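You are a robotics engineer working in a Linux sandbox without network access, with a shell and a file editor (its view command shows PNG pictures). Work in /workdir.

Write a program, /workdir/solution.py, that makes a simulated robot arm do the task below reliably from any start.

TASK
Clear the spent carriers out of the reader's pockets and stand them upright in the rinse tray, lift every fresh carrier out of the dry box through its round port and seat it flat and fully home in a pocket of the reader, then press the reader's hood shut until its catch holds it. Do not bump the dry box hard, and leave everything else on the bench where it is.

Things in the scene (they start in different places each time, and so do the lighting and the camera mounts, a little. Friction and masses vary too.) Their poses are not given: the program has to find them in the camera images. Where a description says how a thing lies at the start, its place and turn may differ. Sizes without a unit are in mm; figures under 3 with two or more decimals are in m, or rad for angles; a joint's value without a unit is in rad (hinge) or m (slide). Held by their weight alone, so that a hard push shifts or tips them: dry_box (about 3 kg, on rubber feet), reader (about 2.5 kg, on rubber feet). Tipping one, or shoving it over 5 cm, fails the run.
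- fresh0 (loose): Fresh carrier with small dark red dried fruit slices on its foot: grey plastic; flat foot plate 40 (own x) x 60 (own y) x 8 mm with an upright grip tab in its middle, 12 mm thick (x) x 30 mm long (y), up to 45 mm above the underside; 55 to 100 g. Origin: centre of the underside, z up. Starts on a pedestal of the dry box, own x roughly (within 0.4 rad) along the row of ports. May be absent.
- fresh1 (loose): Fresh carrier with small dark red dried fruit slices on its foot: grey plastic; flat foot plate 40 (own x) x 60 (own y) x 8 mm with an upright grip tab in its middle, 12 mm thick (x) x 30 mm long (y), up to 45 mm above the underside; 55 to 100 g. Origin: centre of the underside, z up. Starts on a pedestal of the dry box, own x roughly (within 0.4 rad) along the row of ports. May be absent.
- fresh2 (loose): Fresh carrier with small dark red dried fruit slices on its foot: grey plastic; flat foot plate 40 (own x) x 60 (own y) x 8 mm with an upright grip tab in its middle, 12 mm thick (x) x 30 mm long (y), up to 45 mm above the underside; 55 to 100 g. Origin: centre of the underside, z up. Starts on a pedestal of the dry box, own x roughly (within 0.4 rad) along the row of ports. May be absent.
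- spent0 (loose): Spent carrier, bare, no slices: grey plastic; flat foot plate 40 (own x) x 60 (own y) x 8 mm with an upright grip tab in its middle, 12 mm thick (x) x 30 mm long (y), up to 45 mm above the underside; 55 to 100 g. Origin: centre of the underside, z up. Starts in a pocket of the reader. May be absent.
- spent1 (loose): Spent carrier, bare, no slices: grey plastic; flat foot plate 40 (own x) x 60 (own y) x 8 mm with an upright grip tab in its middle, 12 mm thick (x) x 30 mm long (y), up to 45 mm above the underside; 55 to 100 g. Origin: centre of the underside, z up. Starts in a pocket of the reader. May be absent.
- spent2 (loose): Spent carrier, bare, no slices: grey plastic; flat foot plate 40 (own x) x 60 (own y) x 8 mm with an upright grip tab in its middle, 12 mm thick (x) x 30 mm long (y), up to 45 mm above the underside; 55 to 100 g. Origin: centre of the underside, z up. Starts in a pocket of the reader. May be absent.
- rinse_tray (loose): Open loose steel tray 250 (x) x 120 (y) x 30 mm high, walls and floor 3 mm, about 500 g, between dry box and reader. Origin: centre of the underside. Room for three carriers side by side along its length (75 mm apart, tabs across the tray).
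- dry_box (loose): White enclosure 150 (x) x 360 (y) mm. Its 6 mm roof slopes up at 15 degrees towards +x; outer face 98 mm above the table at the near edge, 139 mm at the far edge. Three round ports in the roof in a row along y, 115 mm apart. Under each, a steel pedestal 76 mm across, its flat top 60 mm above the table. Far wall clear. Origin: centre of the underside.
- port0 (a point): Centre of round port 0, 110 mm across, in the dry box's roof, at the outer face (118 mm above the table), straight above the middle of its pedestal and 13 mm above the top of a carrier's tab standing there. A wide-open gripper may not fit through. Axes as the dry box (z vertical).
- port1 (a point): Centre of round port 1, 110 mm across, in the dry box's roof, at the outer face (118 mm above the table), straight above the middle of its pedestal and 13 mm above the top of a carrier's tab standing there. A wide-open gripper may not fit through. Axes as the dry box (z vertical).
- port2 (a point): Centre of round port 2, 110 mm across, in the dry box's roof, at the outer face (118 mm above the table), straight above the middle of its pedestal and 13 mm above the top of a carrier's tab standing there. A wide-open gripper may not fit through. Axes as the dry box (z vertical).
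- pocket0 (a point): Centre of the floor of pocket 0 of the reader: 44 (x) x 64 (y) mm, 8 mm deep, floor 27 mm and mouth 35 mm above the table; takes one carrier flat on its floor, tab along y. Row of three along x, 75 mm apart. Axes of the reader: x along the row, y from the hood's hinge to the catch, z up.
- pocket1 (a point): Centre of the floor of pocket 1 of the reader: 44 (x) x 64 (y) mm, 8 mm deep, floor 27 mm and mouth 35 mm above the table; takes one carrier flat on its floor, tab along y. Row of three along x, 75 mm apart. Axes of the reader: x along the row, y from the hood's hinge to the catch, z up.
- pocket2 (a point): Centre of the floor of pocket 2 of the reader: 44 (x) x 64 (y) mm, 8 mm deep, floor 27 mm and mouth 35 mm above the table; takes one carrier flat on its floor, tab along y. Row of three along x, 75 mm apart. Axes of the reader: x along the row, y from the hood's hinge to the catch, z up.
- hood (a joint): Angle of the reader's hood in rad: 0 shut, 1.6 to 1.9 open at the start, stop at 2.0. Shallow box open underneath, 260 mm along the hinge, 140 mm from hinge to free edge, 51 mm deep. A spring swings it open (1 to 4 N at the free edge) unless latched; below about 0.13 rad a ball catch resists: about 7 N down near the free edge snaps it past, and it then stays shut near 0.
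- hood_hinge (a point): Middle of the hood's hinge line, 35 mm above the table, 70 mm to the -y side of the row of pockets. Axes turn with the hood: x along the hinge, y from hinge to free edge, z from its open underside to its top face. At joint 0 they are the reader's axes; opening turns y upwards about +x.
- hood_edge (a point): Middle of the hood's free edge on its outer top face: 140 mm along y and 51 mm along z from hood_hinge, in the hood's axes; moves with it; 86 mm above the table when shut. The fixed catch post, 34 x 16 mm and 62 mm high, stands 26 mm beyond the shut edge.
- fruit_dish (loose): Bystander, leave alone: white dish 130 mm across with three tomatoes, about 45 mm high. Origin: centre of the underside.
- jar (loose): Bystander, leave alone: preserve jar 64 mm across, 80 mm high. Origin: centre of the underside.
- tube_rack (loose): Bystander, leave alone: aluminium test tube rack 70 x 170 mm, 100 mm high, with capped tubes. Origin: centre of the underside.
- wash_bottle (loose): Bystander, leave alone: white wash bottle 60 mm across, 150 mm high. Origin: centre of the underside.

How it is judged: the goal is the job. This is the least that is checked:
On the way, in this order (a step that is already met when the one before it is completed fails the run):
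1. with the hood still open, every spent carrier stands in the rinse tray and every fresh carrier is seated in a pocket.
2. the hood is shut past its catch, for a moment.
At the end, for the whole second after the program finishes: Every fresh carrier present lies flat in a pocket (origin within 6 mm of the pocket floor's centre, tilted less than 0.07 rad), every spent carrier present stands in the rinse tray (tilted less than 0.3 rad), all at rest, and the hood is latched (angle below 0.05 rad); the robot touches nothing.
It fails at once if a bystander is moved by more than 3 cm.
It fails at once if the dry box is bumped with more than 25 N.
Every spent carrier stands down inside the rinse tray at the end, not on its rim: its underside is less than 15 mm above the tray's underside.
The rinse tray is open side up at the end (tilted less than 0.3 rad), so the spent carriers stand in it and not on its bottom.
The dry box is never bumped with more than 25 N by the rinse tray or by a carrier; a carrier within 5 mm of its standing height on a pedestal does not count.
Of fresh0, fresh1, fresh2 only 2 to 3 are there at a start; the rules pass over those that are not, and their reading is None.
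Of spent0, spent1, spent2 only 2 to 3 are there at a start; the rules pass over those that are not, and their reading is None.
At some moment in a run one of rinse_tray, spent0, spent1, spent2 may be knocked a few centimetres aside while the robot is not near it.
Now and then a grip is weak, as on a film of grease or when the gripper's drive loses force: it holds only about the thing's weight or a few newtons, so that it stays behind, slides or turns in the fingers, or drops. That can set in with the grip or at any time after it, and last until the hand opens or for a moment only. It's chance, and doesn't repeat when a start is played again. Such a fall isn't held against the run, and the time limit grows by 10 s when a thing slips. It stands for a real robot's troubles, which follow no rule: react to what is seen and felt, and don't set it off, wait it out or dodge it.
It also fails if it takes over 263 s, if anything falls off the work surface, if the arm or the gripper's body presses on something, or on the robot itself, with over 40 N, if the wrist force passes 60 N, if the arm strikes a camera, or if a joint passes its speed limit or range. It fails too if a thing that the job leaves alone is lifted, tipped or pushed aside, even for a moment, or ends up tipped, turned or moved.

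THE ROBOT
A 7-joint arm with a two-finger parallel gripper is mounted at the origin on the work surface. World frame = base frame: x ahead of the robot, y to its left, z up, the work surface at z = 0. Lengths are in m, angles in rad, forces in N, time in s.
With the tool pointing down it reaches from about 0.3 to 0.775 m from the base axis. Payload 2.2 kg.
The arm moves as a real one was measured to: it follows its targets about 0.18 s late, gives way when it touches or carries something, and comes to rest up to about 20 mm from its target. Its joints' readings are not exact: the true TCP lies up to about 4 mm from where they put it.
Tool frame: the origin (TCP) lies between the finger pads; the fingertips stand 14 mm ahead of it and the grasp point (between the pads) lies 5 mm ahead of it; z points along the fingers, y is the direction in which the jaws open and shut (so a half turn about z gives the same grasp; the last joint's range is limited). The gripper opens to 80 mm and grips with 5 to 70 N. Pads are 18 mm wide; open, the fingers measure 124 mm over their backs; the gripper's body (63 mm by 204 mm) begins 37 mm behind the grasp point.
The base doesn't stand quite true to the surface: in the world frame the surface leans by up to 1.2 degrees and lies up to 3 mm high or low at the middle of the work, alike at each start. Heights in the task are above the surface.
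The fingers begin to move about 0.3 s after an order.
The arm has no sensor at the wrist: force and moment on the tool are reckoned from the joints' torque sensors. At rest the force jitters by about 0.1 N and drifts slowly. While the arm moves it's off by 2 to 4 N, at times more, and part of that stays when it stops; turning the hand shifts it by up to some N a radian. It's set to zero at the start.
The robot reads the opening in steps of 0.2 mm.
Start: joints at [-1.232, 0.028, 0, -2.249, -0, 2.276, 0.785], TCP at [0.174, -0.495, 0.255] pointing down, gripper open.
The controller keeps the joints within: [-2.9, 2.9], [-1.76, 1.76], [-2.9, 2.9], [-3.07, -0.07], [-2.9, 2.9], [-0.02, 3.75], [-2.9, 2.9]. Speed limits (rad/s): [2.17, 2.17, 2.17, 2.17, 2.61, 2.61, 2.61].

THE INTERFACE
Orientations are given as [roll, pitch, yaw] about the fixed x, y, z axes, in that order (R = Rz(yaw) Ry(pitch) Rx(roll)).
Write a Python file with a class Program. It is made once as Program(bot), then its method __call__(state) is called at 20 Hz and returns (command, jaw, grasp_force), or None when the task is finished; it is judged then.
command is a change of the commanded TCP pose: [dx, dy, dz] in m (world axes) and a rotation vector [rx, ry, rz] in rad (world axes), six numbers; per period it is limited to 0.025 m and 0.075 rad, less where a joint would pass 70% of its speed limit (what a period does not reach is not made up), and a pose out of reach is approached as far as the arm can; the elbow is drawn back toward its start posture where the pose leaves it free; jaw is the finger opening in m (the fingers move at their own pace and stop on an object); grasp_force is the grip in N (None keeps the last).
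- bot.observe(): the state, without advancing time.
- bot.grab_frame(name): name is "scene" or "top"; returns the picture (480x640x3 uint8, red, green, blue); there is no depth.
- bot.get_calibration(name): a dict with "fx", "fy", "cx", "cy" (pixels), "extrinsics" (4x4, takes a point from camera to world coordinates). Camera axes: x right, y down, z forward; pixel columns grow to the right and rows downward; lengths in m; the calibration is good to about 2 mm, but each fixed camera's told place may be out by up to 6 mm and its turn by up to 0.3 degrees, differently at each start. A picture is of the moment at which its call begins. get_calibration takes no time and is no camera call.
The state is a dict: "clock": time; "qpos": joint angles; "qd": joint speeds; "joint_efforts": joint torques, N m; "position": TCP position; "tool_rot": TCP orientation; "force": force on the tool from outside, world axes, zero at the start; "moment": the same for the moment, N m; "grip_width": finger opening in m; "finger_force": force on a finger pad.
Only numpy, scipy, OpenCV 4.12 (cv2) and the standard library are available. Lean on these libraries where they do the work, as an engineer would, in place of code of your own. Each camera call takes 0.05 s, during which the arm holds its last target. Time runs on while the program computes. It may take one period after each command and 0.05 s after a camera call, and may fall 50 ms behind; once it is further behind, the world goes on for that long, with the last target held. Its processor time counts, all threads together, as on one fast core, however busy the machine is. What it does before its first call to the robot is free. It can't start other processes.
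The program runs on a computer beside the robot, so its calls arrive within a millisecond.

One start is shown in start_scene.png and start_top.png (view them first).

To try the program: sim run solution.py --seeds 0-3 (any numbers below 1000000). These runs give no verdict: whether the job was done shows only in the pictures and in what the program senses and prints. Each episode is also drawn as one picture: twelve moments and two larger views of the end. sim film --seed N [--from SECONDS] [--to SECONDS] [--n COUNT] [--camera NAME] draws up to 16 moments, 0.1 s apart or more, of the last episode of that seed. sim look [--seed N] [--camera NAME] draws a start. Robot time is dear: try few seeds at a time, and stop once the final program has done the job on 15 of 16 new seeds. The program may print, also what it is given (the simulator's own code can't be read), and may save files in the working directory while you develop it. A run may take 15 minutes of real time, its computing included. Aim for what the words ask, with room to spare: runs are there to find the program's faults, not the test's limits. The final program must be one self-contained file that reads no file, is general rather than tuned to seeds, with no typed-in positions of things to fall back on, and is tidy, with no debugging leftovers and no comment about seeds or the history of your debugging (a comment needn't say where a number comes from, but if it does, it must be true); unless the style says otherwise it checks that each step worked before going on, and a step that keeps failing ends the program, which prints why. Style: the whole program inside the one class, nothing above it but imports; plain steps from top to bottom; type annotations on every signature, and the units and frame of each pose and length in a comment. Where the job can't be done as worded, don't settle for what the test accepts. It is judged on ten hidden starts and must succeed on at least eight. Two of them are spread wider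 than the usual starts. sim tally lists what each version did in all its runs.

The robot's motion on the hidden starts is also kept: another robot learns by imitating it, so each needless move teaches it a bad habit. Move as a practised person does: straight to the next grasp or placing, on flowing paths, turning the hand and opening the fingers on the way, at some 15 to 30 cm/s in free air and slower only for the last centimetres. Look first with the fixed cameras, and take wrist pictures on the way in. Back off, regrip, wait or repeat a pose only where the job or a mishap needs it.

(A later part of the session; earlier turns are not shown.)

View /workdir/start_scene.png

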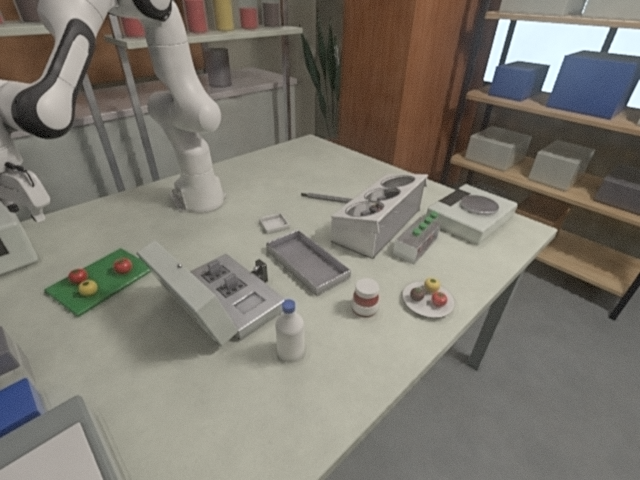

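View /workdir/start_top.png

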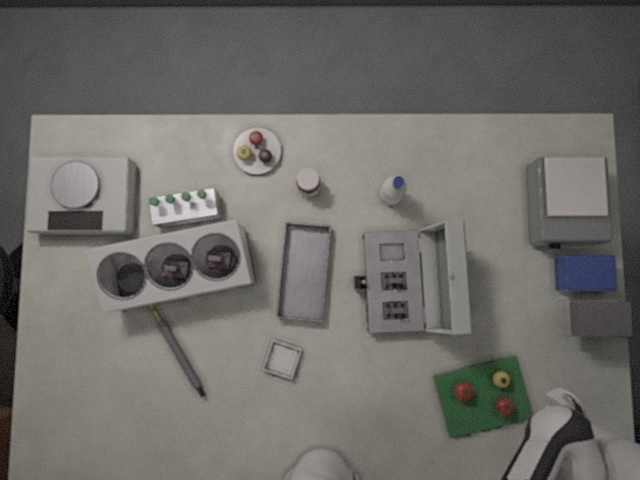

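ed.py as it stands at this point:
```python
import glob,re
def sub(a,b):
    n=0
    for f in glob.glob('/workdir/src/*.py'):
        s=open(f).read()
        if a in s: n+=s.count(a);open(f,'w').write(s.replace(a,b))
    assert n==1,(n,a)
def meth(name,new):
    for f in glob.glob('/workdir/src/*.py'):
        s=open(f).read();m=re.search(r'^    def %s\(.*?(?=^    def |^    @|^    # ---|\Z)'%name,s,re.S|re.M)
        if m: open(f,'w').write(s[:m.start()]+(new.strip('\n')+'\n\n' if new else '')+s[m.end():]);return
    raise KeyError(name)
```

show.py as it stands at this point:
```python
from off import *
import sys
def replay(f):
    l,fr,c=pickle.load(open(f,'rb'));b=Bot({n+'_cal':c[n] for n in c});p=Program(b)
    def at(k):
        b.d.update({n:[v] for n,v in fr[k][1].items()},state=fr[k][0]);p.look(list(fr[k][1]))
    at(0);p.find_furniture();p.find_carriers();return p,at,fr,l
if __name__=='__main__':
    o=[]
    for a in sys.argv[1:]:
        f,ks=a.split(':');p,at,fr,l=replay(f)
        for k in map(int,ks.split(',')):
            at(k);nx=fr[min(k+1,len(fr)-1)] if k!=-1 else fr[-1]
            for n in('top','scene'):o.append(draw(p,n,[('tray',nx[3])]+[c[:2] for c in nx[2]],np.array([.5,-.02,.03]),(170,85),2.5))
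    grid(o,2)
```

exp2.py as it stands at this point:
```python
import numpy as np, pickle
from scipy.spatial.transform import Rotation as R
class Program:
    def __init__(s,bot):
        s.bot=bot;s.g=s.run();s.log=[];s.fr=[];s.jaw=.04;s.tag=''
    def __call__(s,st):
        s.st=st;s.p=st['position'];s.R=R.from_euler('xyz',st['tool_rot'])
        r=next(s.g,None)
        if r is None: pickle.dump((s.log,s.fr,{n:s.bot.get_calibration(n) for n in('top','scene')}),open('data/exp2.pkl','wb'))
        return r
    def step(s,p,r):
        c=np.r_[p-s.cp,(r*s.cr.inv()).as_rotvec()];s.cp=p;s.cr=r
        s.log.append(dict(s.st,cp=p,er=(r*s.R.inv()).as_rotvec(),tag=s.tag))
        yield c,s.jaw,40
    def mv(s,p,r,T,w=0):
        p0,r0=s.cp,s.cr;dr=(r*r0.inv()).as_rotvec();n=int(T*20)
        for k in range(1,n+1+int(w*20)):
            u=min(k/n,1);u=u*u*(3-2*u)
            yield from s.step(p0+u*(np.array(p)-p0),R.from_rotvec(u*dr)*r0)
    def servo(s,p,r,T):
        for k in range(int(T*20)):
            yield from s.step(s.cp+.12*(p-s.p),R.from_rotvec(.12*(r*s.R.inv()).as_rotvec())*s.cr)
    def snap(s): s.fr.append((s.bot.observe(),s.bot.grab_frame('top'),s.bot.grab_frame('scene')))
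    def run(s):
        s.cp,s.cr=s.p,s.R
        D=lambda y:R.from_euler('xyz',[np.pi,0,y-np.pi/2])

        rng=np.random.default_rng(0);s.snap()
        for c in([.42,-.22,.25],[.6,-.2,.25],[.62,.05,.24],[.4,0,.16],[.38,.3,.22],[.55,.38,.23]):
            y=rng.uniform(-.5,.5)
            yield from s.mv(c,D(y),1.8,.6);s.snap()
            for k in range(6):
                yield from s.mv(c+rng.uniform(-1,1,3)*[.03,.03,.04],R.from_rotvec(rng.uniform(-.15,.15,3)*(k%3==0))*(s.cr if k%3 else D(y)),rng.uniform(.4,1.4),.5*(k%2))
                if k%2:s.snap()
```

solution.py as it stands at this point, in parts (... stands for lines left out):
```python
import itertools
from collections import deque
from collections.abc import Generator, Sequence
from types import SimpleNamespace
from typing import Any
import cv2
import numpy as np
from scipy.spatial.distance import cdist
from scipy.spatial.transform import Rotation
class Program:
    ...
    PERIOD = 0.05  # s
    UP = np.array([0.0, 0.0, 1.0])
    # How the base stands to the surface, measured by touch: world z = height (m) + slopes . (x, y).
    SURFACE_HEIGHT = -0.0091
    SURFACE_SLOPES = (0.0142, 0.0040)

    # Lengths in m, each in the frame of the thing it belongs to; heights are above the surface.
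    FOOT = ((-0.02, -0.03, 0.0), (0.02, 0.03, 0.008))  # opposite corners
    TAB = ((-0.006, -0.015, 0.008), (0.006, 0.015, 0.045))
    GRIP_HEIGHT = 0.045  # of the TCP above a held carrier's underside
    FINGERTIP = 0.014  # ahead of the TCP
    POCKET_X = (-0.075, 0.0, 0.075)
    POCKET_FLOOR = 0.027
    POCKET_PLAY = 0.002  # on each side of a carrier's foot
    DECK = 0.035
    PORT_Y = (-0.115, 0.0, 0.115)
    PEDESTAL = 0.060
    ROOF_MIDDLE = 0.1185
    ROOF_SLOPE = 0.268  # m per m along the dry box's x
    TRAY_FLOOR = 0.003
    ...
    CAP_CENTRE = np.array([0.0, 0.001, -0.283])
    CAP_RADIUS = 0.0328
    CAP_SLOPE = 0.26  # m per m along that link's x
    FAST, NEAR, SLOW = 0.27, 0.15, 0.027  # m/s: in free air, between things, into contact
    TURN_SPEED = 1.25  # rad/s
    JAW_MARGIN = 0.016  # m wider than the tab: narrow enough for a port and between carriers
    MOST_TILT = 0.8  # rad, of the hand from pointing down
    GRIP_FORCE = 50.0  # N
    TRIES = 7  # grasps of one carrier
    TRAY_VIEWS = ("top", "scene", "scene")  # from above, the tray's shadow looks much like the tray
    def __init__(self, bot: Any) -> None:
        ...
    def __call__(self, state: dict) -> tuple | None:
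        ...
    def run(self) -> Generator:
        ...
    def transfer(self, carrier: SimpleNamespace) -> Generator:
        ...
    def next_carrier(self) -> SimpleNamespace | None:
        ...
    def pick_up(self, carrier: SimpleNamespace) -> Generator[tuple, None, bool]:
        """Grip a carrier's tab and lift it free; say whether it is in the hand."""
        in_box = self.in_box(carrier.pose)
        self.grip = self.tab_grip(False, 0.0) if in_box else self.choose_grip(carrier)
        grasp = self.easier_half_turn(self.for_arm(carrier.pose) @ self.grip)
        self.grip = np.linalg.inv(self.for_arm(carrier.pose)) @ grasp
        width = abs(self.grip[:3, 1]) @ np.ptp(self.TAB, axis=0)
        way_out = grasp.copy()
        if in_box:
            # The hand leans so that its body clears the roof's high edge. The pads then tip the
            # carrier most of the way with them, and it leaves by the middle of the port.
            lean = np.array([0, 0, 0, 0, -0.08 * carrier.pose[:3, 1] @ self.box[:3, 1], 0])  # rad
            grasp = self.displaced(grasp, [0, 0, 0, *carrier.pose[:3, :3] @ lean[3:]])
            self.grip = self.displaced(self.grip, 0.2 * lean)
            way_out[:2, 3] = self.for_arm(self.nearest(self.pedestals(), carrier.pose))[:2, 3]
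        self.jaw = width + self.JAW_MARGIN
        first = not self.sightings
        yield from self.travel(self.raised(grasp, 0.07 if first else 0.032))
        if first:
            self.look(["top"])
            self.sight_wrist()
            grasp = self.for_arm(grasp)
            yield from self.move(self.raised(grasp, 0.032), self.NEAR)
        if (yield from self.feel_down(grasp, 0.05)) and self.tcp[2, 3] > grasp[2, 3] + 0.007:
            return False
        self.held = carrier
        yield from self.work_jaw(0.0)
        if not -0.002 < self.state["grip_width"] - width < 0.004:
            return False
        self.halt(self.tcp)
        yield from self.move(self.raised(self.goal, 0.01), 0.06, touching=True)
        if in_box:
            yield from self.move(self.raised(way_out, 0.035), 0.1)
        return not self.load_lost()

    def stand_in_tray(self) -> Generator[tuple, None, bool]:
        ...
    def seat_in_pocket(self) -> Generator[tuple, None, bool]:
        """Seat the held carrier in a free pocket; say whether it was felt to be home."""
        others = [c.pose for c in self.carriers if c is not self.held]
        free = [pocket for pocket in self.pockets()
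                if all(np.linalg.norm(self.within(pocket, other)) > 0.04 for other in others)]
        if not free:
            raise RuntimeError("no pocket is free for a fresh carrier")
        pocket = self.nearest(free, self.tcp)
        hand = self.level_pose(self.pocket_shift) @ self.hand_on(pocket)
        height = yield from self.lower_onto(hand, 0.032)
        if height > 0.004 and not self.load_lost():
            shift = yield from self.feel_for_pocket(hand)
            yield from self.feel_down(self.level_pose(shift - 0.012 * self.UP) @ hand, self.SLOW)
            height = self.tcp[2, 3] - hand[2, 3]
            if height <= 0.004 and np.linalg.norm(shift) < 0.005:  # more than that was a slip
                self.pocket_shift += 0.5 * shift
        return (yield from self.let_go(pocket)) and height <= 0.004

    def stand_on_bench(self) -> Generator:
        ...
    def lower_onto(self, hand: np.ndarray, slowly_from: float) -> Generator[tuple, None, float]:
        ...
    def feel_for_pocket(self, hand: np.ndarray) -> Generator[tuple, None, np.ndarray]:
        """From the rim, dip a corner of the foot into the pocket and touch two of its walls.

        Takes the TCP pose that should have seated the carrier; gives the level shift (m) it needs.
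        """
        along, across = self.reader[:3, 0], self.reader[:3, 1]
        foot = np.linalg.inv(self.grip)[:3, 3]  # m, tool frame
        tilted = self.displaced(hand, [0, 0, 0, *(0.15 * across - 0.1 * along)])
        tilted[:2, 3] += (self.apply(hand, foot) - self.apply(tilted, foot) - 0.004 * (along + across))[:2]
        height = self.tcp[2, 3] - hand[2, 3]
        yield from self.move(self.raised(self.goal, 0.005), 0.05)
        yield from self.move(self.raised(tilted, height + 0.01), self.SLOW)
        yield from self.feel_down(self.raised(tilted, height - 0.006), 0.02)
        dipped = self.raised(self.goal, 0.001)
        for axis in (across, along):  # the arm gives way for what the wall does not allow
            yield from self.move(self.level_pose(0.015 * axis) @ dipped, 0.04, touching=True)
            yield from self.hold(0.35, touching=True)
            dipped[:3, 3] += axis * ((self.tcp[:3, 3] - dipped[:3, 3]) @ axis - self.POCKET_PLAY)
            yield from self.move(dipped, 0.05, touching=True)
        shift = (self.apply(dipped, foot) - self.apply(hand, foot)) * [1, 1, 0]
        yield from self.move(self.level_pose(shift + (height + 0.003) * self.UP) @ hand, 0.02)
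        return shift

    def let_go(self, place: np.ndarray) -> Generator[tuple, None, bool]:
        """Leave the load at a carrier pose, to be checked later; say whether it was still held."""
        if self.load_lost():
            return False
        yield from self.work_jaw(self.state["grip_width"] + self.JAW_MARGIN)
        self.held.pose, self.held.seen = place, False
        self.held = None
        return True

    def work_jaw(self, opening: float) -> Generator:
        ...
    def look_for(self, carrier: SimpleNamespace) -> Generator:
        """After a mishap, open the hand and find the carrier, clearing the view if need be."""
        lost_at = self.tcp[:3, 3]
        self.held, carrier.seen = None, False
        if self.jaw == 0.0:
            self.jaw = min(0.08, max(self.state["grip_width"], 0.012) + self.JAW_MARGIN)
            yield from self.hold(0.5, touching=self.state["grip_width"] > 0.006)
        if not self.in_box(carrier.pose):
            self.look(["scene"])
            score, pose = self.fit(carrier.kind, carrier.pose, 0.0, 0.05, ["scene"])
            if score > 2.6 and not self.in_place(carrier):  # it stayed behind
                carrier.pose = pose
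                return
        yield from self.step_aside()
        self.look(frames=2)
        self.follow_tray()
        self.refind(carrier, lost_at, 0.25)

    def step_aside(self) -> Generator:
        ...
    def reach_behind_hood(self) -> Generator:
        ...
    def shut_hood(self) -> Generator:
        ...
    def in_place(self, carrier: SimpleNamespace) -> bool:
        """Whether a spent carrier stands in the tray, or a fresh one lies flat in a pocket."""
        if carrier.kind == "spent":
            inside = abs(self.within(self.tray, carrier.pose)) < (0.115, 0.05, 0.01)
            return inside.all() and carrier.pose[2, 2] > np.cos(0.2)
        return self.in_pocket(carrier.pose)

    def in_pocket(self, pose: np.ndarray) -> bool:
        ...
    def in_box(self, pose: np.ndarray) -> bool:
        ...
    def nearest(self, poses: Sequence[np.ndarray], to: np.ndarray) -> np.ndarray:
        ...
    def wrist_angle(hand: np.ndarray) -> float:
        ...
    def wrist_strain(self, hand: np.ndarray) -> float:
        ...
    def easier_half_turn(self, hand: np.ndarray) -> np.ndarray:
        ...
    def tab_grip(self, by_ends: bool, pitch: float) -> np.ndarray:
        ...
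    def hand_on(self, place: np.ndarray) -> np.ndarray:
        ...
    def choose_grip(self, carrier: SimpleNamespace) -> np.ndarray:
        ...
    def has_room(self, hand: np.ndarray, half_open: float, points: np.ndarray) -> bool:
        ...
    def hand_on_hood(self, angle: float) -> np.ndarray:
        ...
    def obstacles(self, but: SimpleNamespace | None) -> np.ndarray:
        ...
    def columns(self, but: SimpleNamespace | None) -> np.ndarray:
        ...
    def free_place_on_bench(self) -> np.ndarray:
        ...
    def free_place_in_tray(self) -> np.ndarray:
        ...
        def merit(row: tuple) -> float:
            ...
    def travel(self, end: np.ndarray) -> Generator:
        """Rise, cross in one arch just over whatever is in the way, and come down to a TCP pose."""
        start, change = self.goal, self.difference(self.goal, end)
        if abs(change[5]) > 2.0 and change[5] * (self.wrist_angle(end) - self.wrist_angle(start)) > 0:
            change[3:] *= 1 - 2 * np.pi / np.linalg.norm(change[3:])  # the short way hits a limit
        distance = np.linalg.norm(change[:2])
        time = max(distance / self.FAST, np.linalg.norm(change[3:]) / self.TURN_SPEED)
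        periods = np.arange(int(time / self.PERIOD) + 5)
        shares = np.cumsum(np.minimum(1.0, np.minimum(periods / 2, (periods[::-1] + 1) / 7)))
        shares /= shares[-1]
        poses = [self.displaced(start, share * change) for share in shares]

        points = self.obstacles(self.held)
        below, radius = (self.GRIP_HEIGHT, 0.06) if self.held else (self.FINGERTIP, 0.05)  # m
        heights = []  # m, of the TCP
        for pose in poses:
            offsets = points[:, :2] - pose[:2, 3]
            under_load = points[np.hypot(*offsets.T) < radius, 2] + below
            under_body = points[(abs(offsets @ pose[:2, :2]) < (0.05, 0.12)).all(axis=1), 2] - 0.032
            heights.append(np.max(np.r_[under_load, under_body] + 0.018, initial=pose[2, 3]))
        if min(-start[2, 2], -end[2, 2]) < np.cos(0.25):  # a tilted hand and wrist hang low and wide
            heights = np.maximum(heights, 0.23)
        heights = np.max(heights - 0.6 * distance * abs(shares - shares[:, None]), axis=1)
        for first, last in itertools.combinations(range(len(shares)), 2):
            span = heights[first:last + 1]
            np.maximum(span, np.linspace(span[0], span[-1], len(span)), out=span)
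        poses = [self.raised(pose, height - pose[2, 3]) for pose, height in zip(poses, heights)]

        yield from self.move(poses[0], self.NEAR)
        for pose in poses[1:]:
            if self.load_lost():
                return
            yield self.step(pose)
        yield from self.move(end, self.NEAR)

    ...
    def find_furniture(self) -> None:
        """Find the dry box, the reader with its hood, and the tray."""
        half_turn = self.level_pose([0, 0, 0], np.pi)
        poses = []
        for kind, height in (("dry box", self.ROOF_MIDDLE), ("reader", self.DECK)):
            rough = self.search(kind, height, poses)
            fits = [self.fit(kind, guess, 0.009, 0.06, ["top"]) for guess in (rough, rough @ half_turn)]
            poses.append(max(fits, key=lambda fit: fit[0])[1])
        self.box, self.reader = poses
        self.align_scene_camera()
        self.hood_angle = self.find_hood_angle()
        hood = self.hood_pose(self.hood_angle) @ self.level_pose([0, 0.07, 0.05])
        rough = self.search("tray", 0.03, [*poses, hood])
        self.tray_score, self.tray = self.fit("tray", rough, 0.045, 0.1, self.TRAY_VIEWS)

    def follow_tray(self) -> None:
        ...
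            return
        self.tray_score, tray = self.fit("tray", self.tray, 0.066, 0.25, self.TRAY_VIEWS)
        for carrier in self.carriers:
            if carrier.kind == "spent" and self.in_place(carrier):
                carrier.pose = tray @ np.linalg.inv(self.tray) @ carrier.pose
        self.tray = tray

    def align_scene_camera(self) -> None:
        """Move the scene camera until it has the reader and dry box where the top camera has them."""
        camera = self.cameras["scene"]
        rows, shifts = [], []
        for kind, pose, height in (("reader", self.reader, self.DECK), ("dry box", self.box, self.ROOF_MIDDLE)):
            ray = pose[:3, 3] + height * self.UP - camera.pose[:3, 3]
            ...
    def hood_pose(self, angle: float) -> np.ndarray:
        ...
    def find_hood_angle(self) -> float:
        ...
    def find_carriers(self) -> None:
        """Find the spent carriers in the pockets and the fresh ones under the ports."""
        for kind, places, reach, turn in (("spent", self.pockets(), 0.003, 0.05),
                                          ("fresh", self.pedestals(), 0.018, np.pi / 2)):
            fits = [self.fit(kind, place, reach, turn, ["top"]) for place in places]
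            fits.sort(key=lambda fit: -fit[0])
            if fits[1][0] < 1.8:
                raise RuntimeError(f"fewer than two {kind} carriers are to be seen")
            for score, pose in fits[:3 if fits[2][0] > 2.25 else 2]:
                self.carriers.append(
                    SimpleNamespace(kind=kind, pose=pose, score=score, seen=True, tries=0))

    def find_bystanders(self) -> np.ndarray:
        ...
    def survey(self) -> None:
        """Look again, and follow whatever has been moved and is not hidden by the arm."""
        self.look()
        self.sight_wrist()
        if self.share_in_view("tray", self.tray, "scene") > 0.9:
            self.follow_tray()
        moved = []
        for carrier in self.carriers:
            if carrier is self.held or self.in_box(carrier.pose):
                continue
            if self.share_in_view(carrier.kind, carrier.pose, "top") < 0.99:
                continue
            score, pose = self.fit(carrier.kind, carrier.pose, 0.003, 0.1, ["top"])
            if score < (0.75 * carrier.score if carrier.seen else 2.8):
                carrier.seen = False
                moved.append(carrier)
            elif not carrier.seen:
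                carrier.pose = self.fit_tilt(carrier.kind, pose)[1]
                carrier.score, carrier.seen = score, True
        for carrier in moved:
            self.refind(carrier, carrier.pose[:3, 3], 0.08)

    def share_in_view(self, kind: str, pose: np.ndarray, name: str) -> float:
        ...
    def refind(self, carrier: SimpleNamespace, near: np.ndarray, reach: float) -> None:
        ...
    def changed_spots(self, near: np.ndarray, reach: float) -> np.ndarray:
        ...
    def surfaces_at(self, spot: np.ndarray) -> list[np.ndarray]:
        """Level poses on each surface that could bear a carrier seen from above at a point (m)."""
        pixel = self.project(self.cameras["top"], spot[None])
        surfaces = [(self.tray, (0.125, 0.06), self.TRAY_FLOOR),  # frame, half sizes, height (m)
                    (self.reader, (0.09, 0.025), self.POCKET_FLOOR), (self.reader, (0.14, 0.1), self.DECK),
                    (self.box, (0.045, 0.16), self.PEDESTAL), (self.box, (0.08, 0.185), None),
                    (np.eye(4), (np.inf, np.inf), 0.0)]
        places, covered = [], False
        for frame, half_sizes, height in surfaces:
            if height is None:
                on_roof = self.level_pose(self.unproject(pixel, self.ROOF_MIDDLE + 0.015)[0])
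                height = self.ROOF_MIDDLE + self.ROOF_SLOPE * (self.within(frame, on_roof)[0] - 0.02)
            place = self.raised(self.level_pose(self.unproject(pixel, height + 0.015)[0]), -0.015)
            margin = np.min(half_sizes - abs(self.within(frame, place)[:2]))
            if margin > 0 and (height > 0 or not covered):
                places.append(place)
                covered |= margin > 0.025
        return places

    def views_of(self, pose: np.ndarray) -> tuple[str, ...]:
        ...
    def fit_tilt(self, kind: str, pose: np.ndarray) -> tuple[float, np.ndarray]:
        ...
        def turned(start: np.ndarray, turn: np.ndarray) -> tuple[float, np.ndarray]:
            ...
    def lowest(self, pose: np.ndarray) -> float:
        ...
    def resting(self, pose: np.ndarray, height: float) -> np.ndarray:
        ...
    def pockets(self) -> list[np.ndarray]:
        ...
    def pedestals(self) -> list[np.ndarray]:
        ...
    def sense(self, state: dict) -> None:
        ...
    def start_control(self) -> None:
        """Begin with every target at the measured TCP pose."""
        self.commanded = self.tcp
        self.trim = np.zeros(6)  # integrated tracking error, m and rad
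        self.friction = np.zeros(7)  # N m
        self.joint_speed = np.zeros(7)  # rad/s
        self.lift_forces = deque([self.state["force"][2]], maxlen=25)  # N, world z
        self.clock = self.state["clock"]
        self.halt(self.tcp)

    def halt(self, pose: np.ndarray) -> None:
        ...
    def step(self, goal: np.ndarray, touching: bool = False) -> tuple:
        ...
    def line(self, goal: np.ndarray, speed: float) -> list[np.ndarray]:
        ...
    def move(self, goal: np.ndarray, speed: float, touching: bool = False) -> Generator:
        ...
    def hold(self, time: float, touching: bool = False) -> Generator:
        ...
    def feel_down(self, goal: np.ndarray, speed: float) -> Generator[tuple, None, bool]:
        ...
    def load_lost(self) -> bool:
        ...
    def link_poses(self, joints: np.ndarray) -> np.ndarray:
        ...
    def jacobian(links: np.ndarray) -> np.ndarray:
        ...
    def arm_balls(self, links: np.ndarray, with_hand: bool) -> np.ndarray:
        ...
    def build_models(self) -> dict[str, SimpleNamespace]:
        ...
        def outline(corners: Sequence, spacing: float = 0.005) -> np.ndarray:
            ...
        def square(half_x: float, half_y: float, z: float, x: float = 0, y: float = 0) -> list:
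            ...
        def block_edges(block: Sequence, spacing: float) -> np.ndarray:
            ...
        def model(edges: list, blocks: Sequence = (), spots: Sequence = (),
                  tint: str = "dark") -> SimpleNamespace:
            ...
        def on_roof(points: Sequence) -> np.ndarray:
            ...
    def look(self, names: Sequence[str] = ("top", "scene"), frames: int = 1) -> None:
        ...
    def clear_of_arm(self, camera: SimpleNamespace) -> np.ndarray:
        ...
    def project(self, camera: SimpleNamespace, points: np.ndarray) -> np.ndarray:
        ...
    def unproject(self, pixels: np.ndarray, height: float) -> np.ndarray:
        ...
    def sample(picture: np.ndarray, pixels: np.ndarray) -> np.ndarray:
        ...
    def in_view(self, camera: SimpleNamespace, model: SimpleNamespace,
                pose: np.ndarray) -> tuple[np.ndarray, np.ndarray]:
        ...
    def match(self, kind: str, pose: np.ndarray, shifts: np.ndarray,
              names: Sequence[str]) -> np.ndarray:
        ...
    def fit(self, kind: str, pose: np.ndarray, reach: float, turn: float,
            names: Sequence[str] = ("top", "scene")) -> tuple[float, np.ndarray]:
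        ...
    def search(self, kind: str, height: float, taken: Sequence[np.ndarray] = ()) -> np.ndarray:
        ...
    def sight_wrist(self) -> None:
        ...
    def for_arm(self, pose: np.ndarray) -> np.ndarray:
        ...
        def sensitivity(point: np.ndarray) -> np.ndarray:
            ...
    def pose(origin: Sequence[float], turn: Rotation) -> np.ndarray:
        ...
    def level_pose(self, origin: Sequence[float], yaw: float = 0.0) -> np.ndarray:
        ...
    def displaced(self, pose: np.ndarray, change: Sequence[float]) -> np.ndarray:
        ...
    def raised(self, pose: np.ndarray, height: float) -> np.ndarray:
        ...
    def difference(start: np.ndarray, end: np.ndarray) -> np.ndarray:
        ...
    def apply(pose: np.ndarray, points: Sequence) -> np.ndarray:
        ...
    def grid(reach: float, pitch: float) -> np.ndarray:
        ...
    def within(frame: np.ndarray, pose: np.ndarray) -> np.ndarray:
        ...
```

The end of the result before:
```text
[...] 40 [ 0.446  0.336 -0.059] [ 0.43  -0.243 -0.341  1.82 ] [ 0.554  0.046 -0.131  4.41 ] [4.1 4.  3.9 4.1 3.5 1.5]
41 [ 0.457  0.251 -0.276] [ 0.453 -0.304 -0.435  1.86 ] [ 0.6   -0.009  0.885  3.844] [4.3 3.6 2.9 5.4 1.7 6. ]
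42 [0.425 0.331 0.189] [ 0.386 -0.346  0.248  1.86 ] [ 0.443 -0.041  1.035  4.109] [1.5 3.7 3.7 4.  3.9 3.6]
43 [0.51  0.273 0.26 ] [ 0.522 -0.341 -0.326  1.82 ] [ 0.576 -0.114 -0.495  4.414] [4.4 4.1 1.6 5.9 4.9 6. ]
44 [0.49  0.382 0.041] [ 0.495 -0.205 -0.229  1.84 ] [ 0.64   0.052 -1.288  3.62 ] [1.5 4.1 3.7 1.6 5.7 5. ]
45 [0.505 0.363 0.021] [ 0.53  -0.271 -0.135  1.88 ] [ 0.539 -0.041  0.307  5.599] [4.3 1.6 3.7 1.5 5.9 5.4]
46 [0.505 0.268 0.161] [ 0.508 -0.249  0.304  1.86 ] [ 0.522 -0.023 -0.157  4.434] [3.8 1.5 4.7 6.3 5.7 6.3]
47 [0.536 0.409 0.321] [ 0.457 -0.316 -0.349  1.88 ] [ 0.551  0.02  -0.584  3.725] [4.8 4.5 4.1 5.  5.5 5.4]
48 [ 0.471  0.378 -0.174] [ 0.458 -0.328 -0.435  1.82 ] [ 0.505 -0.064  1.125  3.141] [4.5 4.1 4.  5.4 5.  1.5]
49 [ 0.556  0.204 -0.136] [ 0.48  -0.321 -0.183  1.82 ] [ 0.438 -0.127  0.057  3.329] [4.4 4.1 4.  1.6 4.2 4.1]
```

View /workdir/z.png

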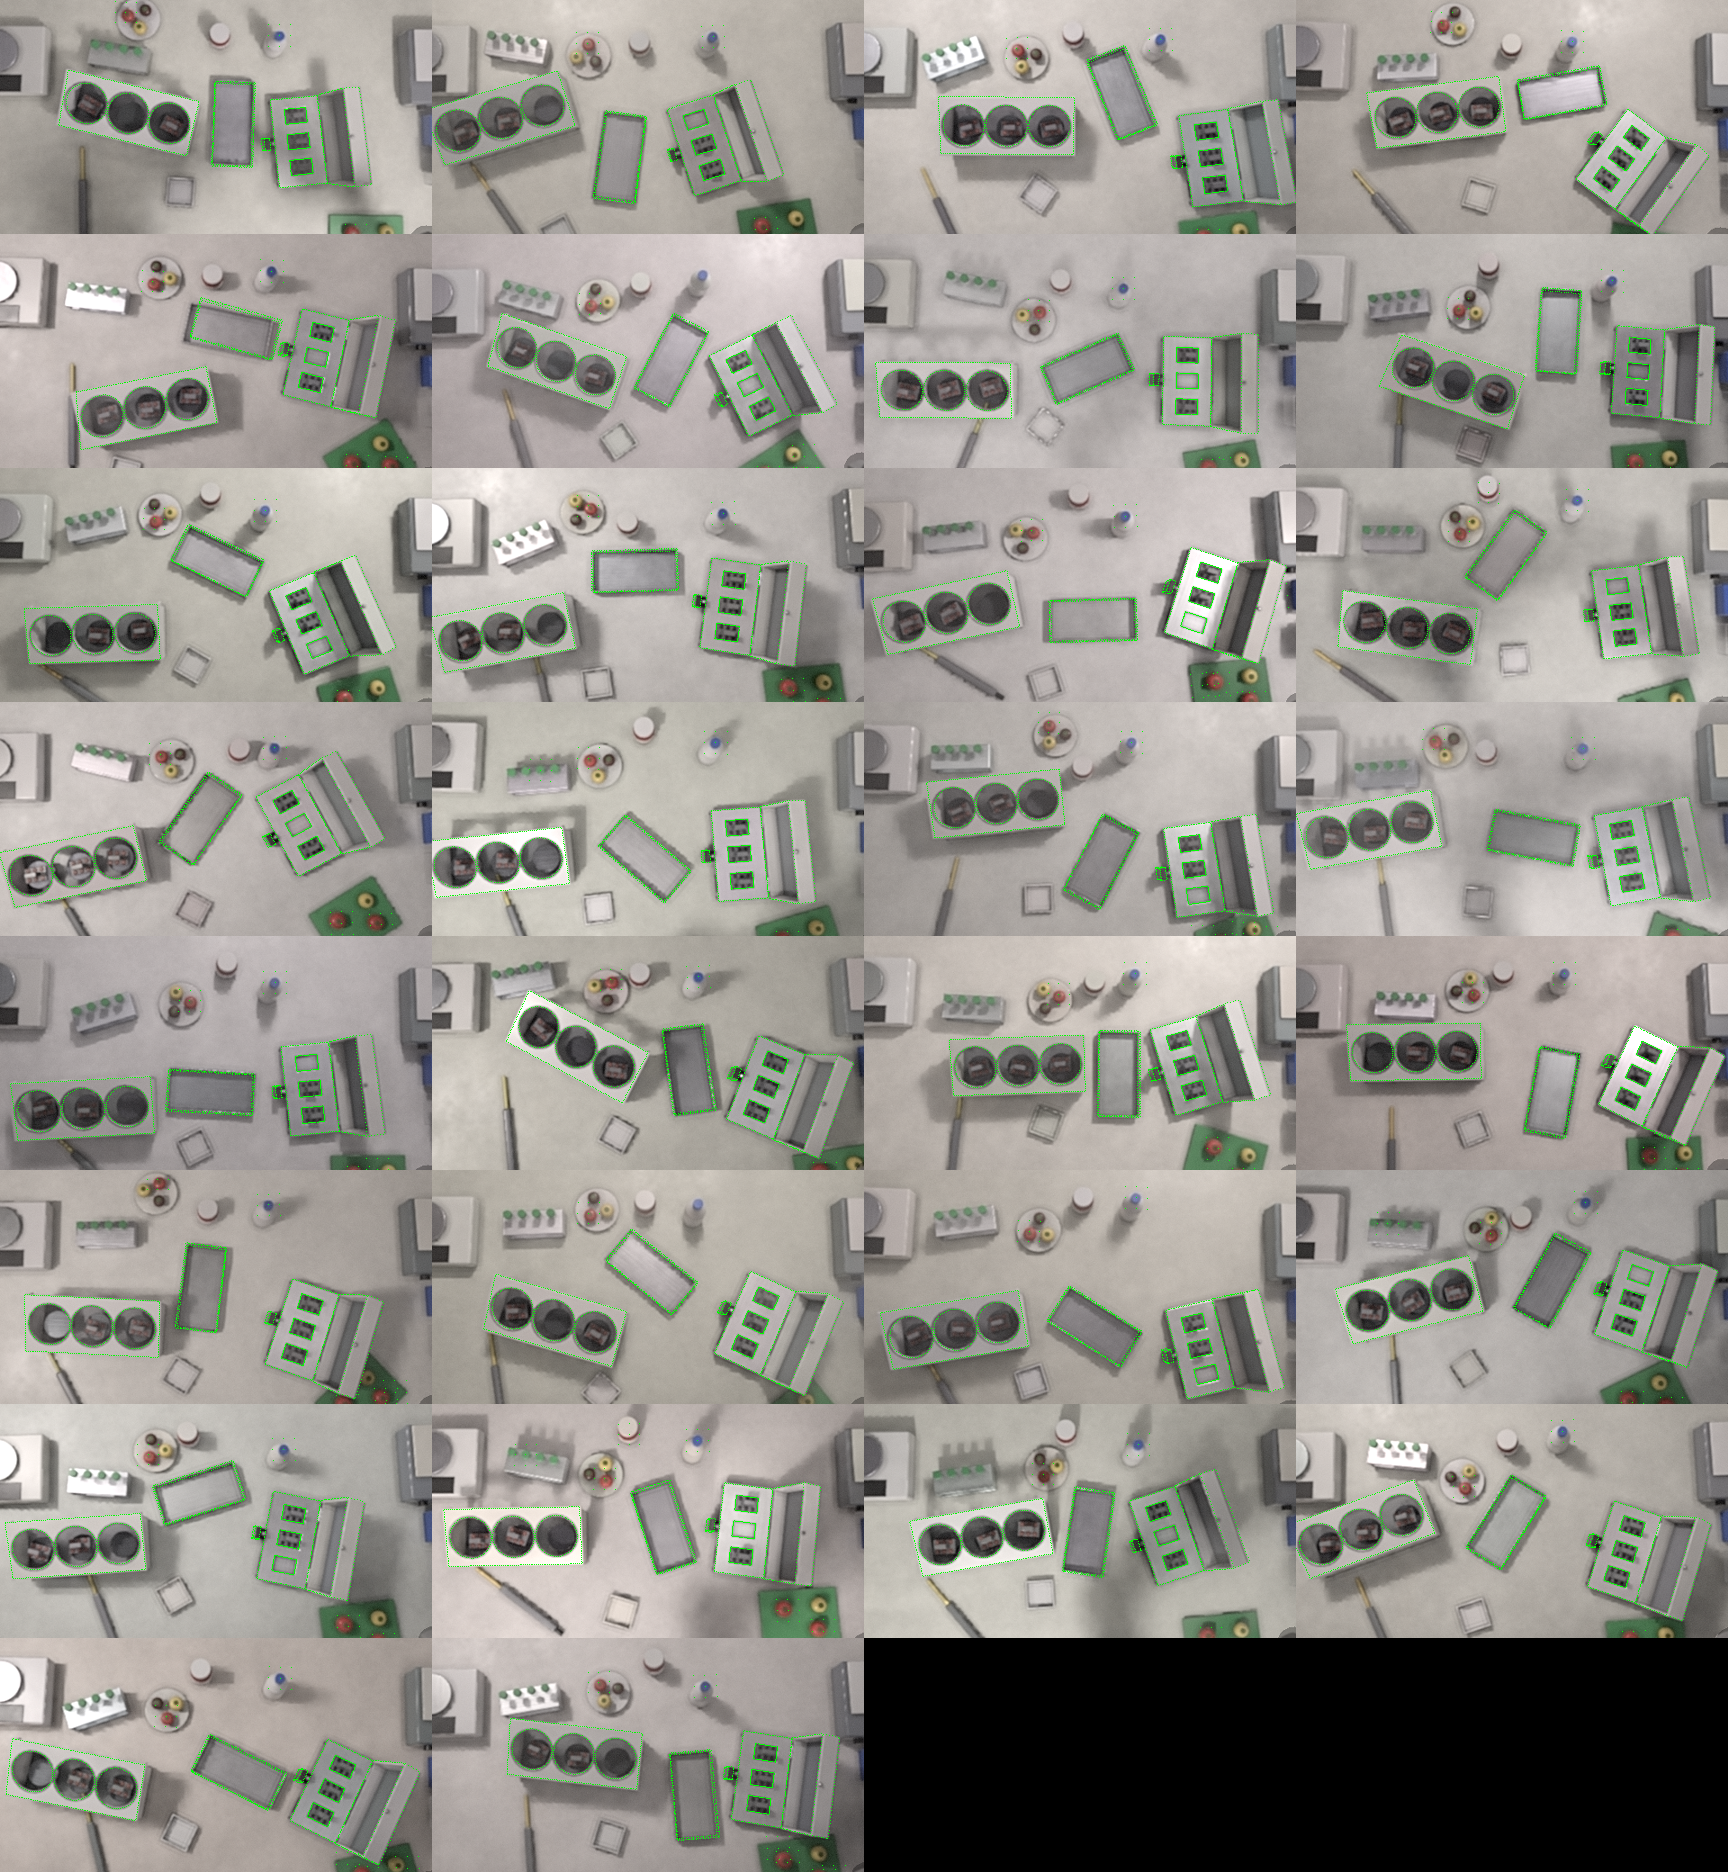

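```bash
cd /workdir; python3 - <<'E'
from ed import *
sub('''            poses.append(max(fits, key=lambda fit: fit[0])[1])
''','''            merits = [score + self.scene_offset(kind, pose, height)[0] for score, pose in fits]
            poses.append(fits[np.argmax(merits)][1])
''')
meth('align_scene_camera','''
    def scene_offset(self, kind: str, pose: np.ndarray, height: float) -> tuple:
        """Where the scene camera has a thing whose main edges lie at a height (m).

        Gives the match, the offset from the pose across the line of sight (two numbers, m), and how
        that offset grows with an error in the camera's place (m) and turn (rad).
        """
        ray = pose[:3, 3] + height * self.UP - self.cameras["scene"].pose[:3, 3]
        across = np.linalg.svd(ray[None])[2][1:]
        offsets = self.grid(0.021, 0.0007)[:, :2]
        scores = self.match(kind, pose, offsets @ across, ["scene"])
        growth = across @ np.hstack([np.eye(3), np.cross(ray, np.eye(3))])
        return scores.max(), offsets[scores.argmax()], growth

    def align_scene_camera(self) -> None:
        """Move the scene camera until it has the reader and dry box where the top camera has them."""
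        _, offsets, growths = zip(self.scene_offset("reader", self.reader, self.DECK),
                                  self.scene_offset("dry box", self.box, self.ROOF_MIDDLE))
        error = np.linalg.pinv(np.vstack(growths)) @ np.concatenate(offsets)
        self.cameras["scene"].pose = self.displaced(self.cameras["scene"].pose, -error)
''')
sub('''        self.halt(self.tcp)
        yield from self.move(self.raised(self.goal, 0.01)''','''        # The jaws centre the tab between them; along the pads it stays where it was gripped.
        miss = self.within(self.for_arm(carrier.pose), self.tcp) - self.grip[:3, 3]
        self.grip[:3, 3] += miss - (miss @ self.grip[:3, 1]) * self.grip[:3, 1]
        self.halt(self.tcp)
        yield from self.move(self.raised(self.goal, 0.01)''')
sub('''                return
            yield self.step(pose)
        yield from self.move(end''','''                return
            if np.linalg.norm(self.within(self.smoothed[1], self.tcp)) > 0.035:
                raise RuntimeError("the arm has run into something")
            yield self.step(pose)
        yield from self.move(end''')
sub('''@ axis - self.POCKET_PLAY)
            yield from self.move(dipped, 0.05, touching=True)
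        shift = (self.apply(dipped, foot) - self.apply(hand, foot)) * [1, 1, 0]
        yield from self.move(self.level_pose(shift + (height + 0.003) * self.UP) @ hand, 0.02)
        return shift
''','''@ axis)
            yield from self.move(dipped, 0.05, touching=True)
        shift = (self.apply(dipped, foot) - self.apply(hand, foot)) * [1, 1, 0]
        in_corner = self.level_pose(shift) @ hand
        yield from self.move(self.raised(in_corner, height - 0.005), 0.014, touching=True)
        yield from self.feel_down(self.raised(in_corner, -0.012), 0.02)
        return shift - self.POCKET_PLAY * (along + across)
''')
sub('''dip a corner of the foot into the pocket and touch two of its walls.

        Takes the TCP pose that should have seated the carrier; gives the level shift (m) it needs.''','''dip a corner of the foot in, slide it against two walls and lay it flat.

        Takes the TCP pose that should have seated the carrier; gives the level shift (m) it lacked.''')
sub('''            yield from self.feel_down(self.level_pose(shift - 0.012 * self.UP) @ hand, self.SLOW)
''','')
sub('''            score, pose = self.fit(carrier.kind, carrier.pose, 0.003, 0.1, ["top"])
            if score < (0.75 * carrier.score if carrier.seen else 2.8):
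                carrier.seen = False
                moved.append(carrier)
            elif not carrier.seen:
                carrier.pose = self.fit_tilt(carrier.kind, pose)[1]
                carrier.score, carrier.seen = score, True
        for carrier in moved:
            self.refind(carrier, carrier.pose[:3, 3], 0.08)
''','''            if self.fit(carrier.kind, carrier.pose, 0.003, 0.1, ["top"])[0] < 0.75 * carrier.score:
                doubtful.append(carrier)
        for index, carrier in enumerate(doubtful):
            self.refind(carrier, carrier.pose[:3, 3], 0.08, doubtful[index:])
''')
sub("        moved = []\n","        doubtful = []\n")
sub('''                self.carriers.append(
                    SimpleNamespace(kind=kind, pose=pose, score=score, seen=True, tries=0))''','''                self.carriers.append(SimpleNamespace(kind=kind, pose=pose, score=score, tries=0))''')
sub("self.held.pose, self.held.seen = place, False","self.held.pose = place\n        self.held.score = np.inf  # no picture matches this, so the next clear one is searched")
sub("self.held, carrier.seen = None, False","self.held = None")
sub("lost_at, 0.25)","lost_at, 0.25, [carrier])")
meth('refind','''
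    def refind(self, carrier: SimpleNamespace, near: np.ndarray, reach: float,
               missing: Sequence[SimpleNamespace]) -> None:
        """Find one of the missing carriers, at its last place or within reach (m) of a point (m)."""
        middle = self.MIDDLE * self.UP
        known = [self.apply(c.pose, middle) for c in self.carriers if all(c is not m for m in missing)]
        last, changed = [self.apply(carrier.pose, middle)], list(self.changed_spots(near, reach))
        standing = [(0, 0)]  # rad, tilts about the carrier's x and y
        fallen = [(1.96, 0), (0, 1.93), (0.6, 0), (0, 0.85)]  # on a side, or propped on something
        fits = []
        for spots, tilts in ((last, standing), (changed, standing), (last + changed, fallen)):
            places = [place for spot in spots for place in self.surfaces_at(spot)]
            for place, tilt in itertools.product(places, tilts):
                lying = self.pose([0, 0, 0], Rotation.from_euler("xy", tilt)) @ self.level_pose(-middle)
                guess = place @ self.resting(lying, 0.0)
                turn = np.pi if any(tilt) else np.pi / 2
                score, pose = self.fit(carrier.kind, guess, 0.021, turn, self.views_of(guess))
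                if cdist([self.apply(pose, middle)], np.reshape(known, (-1, 3))).min(initial=1) > 0.028:
                    fits.append((self.match_carrier(carrier.kind, pose)[0], pose))
            fits.sort(key=lambda fit: -fit[0])
            if fits and fits[0][0] > 2.6 and tilts is standing:
                del fits[2:]
                break
        fits = [self.fit_tilt(carrier.kind, *fit) for fit in fits[:6]]
        score, carrier.pose = max(fits, key=lambda fit: fit[0], default=(0.0, carrier.pose))
        if score < 1.3:
            raise RuntimeError(f"a {carrier.kind} carrier has gone where the cameras cannot see it")
        carrier.score = self.fit(carrier.kind, carrier.pose, 0.003, 0.1, ["top"])[0]
''')
meth('fit_tilt','''
    def match_carrier(self, kind: str, pose: np.ndarray) -> tuple[float, np.ndarray]:
        """Best match and pose within 5 mm. The cameras may differ by 2 mm; a tilt counts against it."""
        shifts = self.grid(0.005, 0.001)
        scores = self.match(kind, pose, shifts, ["top"])
        if "scene" in self.views_of(pose):
            from_side = self.match(kind, pose, shifts, ["scene"]).reshape(11, 11)
            scores = (scores + cv2.dilate(from_side, np.ones((5, 5))).ravel()) / 2
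        doubt = 0.0 if pose[2, 2] > 0.9999 else 0.2 if kind == "fresh" else 0.4
        return scores.max() - doubt, self.level_pose(shifts[scores.argmax()]) @ pose

    def fit_tilt(self, kind: str, score: float, pose: np.ndarray) -> tuple[float, np.ndarray]:
        """Improve a carrier's match and pose by tilting it on its lowest corner."""
        floor, best = self.lowest(pose), (score, pose)
        for angle in (0.2, 0.13, 0.13, 0.06, 0.06, 0.03):  # rad
            trials = [self.resting(self.displaced(best[1], [0, 0, 0, *(angle * axis)]), floor)
                      for axis in np.vstack([np.eye(3), -np.eye(3)])]
            best = max(best, *(self.match_carrier(kind, t) for t in trials), key=lambda fit: fit[0])
        return best
''')
sub("self.ROOF_MIDDLE + 0.015)","self.ROOF_MIDDLE + self.MIDDLE)")
sub("self.raised(self.level_pose(self.unproject(pixel, height + 0.015)[0]), -0.015)","self.level_pose(self.unproject(pixel, height + self.MIDDLE)[0] - self.MIDDLE * self.UP)")
sub("    GRIP_HEIGHT =","    MIDDLE = 0.015  # of a carrier, above its underside\n    GRIP_HEIGHT =")
sub("carrier.pose[2, 2] > np.cos(0.2)","carrier.pose[2, 2] > np.cos(0.18)")
s=open('dev.txt').read()
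s=s.replace("np.uint8(s.cameras[n].image+.5) for n in names}","np.uint8(s.cameras[n].image+.5) for n in names}").replace("pickle.dump((s.log,s.fr,","pickle.dump((s.log,s.fr[:31]+s.fr[31:][-1:],")
s=s.replace("r=super().refind(c,*a);s.P(","s.ft=[];r=super().refind(c,*a)\n        if not s.in_place(c) or len(s.ft)>2 or np.linalg.norm(s.within(T,c.pose))>.008 or c.pose[2,2]<.9999:s.P(").replace("mm(s.difference(T,c.pose)));return r","mm(s.difference(T,c.pose)[:3]),np.array(s.ft).round(2).tolist())\n    def fit_tilt(s,*a):\n        r=super().fit_tilt(*a);s.ft.append((r[0],np.arccos(min(1,r[1][2,2]))));return r")
open('dev.txt','w').write(s)
E
cat > t8.py <<'E'
from show import *
M=[]
for i in range(50):
    p=load(i);p.look(frames=3);p.find_furniture();p.cameras={};p.look(frames=3);m=[]
    for k,T,h in(('dry box',p.box,.118),('reader',p.reader,.035)):
        v=[(s+p.scene_offset(k,F,h)[0]) for s,F in (p.fit(k,G,.009,.06,['top']) for G in(T,T@p.level_pose([0,0,0],np.pi)))];m+=[v[0]-v[1],yaw(T),1e3*abs(p.scene_offset(k,T,h)[1]).max()]
    M.append(m+[p.tray_score])
print(np.min(M,0),np.max(M,0),np.mean(M,0))
for f,k,j in[(23,9,2),(25,4,1),(15,10,0),(15,9,2),(17,14,4),(14,7,0),(10,6,0),(17,11,1),(11,7,0),(26,11,0)]:
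    p,at,fr,l=replay(f'keep/a{f}.pkl');p.first_grey=p.cameras['top'].grey;at(k);p.follow_tray()
    for c,x in zip(p.carriers,fr[k][2]):c.pose=x[1]
    ft=[];o=p.fit_tilt;p.fit_tilt=lambda *a:(r:=o(*a),ft.append((a[1],r[0],np.arccos(min(1,r[1][2,2])))))[0]
    c=p.carriers[j];t=time.time();p.refind(c,c.pose[:3,3],.08,[c]);print(f,c.kind,c.pose[:3,3],c.pose[2,:3],np.round(ft,2).tolist(),'%.2f'%(time.time()-t))
E
python3 t8.py
```

```text
[ 0.828 -0.496  0.     0.244 -0.686  0.7    2.431] [ 3.359  0.518 16.1    0.836  0.458 10.5    5.599] [ 1.933  0.061  6.888  0.601 -0.078  4.998  3.875]
23 spent [ 0.624 -0.251  0.003] [0. 0. 1.] [[2.6, 2.61, 0.0], [2.57, 2.61, 0.0], [2.1, 2.36, 0.28], [1.83, 2.28, 0.53], [1.6, 1.89, 1.22], [1.57, 1.64, 1.98]] 1.21
25 spent [ 0.495 -0.05   0.003] [0. 0. 1.] [[2.12, 2.12, 0.0], [2.12, 2.12, 0.0], [1.34, 1.57, 0.3], [1.34, 1.58, 0.3], [1.03, 1.48, 0.47], [1.0, 1.06, 0.79]] 0.89
15 spent [ 0.562 -0.029  0.003] [0. 0. 1.] [[1.9, 1.94, 0.0], [1.69, 1.7, 0.63], [1.26, 1.38, 2.14], [1.24, 1.26, 0.82], [1.19, 1.27, 0.97], [1.19, 1.29, 2.02]] 1.19
15 fresh [ 0.525 -0.246  0.032] [ 0.196 -0.035  0.98 ] [[3.46, 3.47, 0.13], [3.16, 3.51, 0.2]] 0.18
17 fresh [ 0.471 -0.376  0.03 ] [0.151 0.008 0.988] [[4.41, 4.46, 0.0], [4.19, 4.53, 0.15]] 0.17
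14 spent [ 0.591 -0.018  0.003] [0. 0. 1.] [[2.43, 2.44, 0.0], [2.43, 2.44, 0.0], [2.03, 2.04, 0.54], [2.02, 2.03, 0.54], [1.2, 1.2, 1.96], [1.19, 1.47, 2.35]] 0.87
10 spent [0.603 0.054 0.003] [0. 0. 1.] [[2.23, 2.23, 0.0], [1.54, 1.56, 0.56], [1.4, 1.45, 1.86], [1.34, 1.42, 1.87], [1.22, 1.22, 0.85], [1.19, 1.19, 0.0]] 1.16
17 spent [ 0.398 -0.115  0.003] [0. 0. 1.] [[2.53, 2.53, 0.0], [1.86, 1.86, 1.93], [1.7, 2.22, 0.17], [1.68, 1.68, 0.0], [1.58, 1.67, 0.62], [1.47, 1.86, 2.0]] 1.18
11 spent [0.729 0.046 0.003] [0. 0. 1.] [[2.79, 2.79, 0.0], [1.02, 1.02, 0.0]] 0.23
26 spent [ 0.457 -0.009  0.003] [0. 0. 1.] [[3.16, 3.16, 0.0], [3.14, 3.15, 0.0]] 0.44
```

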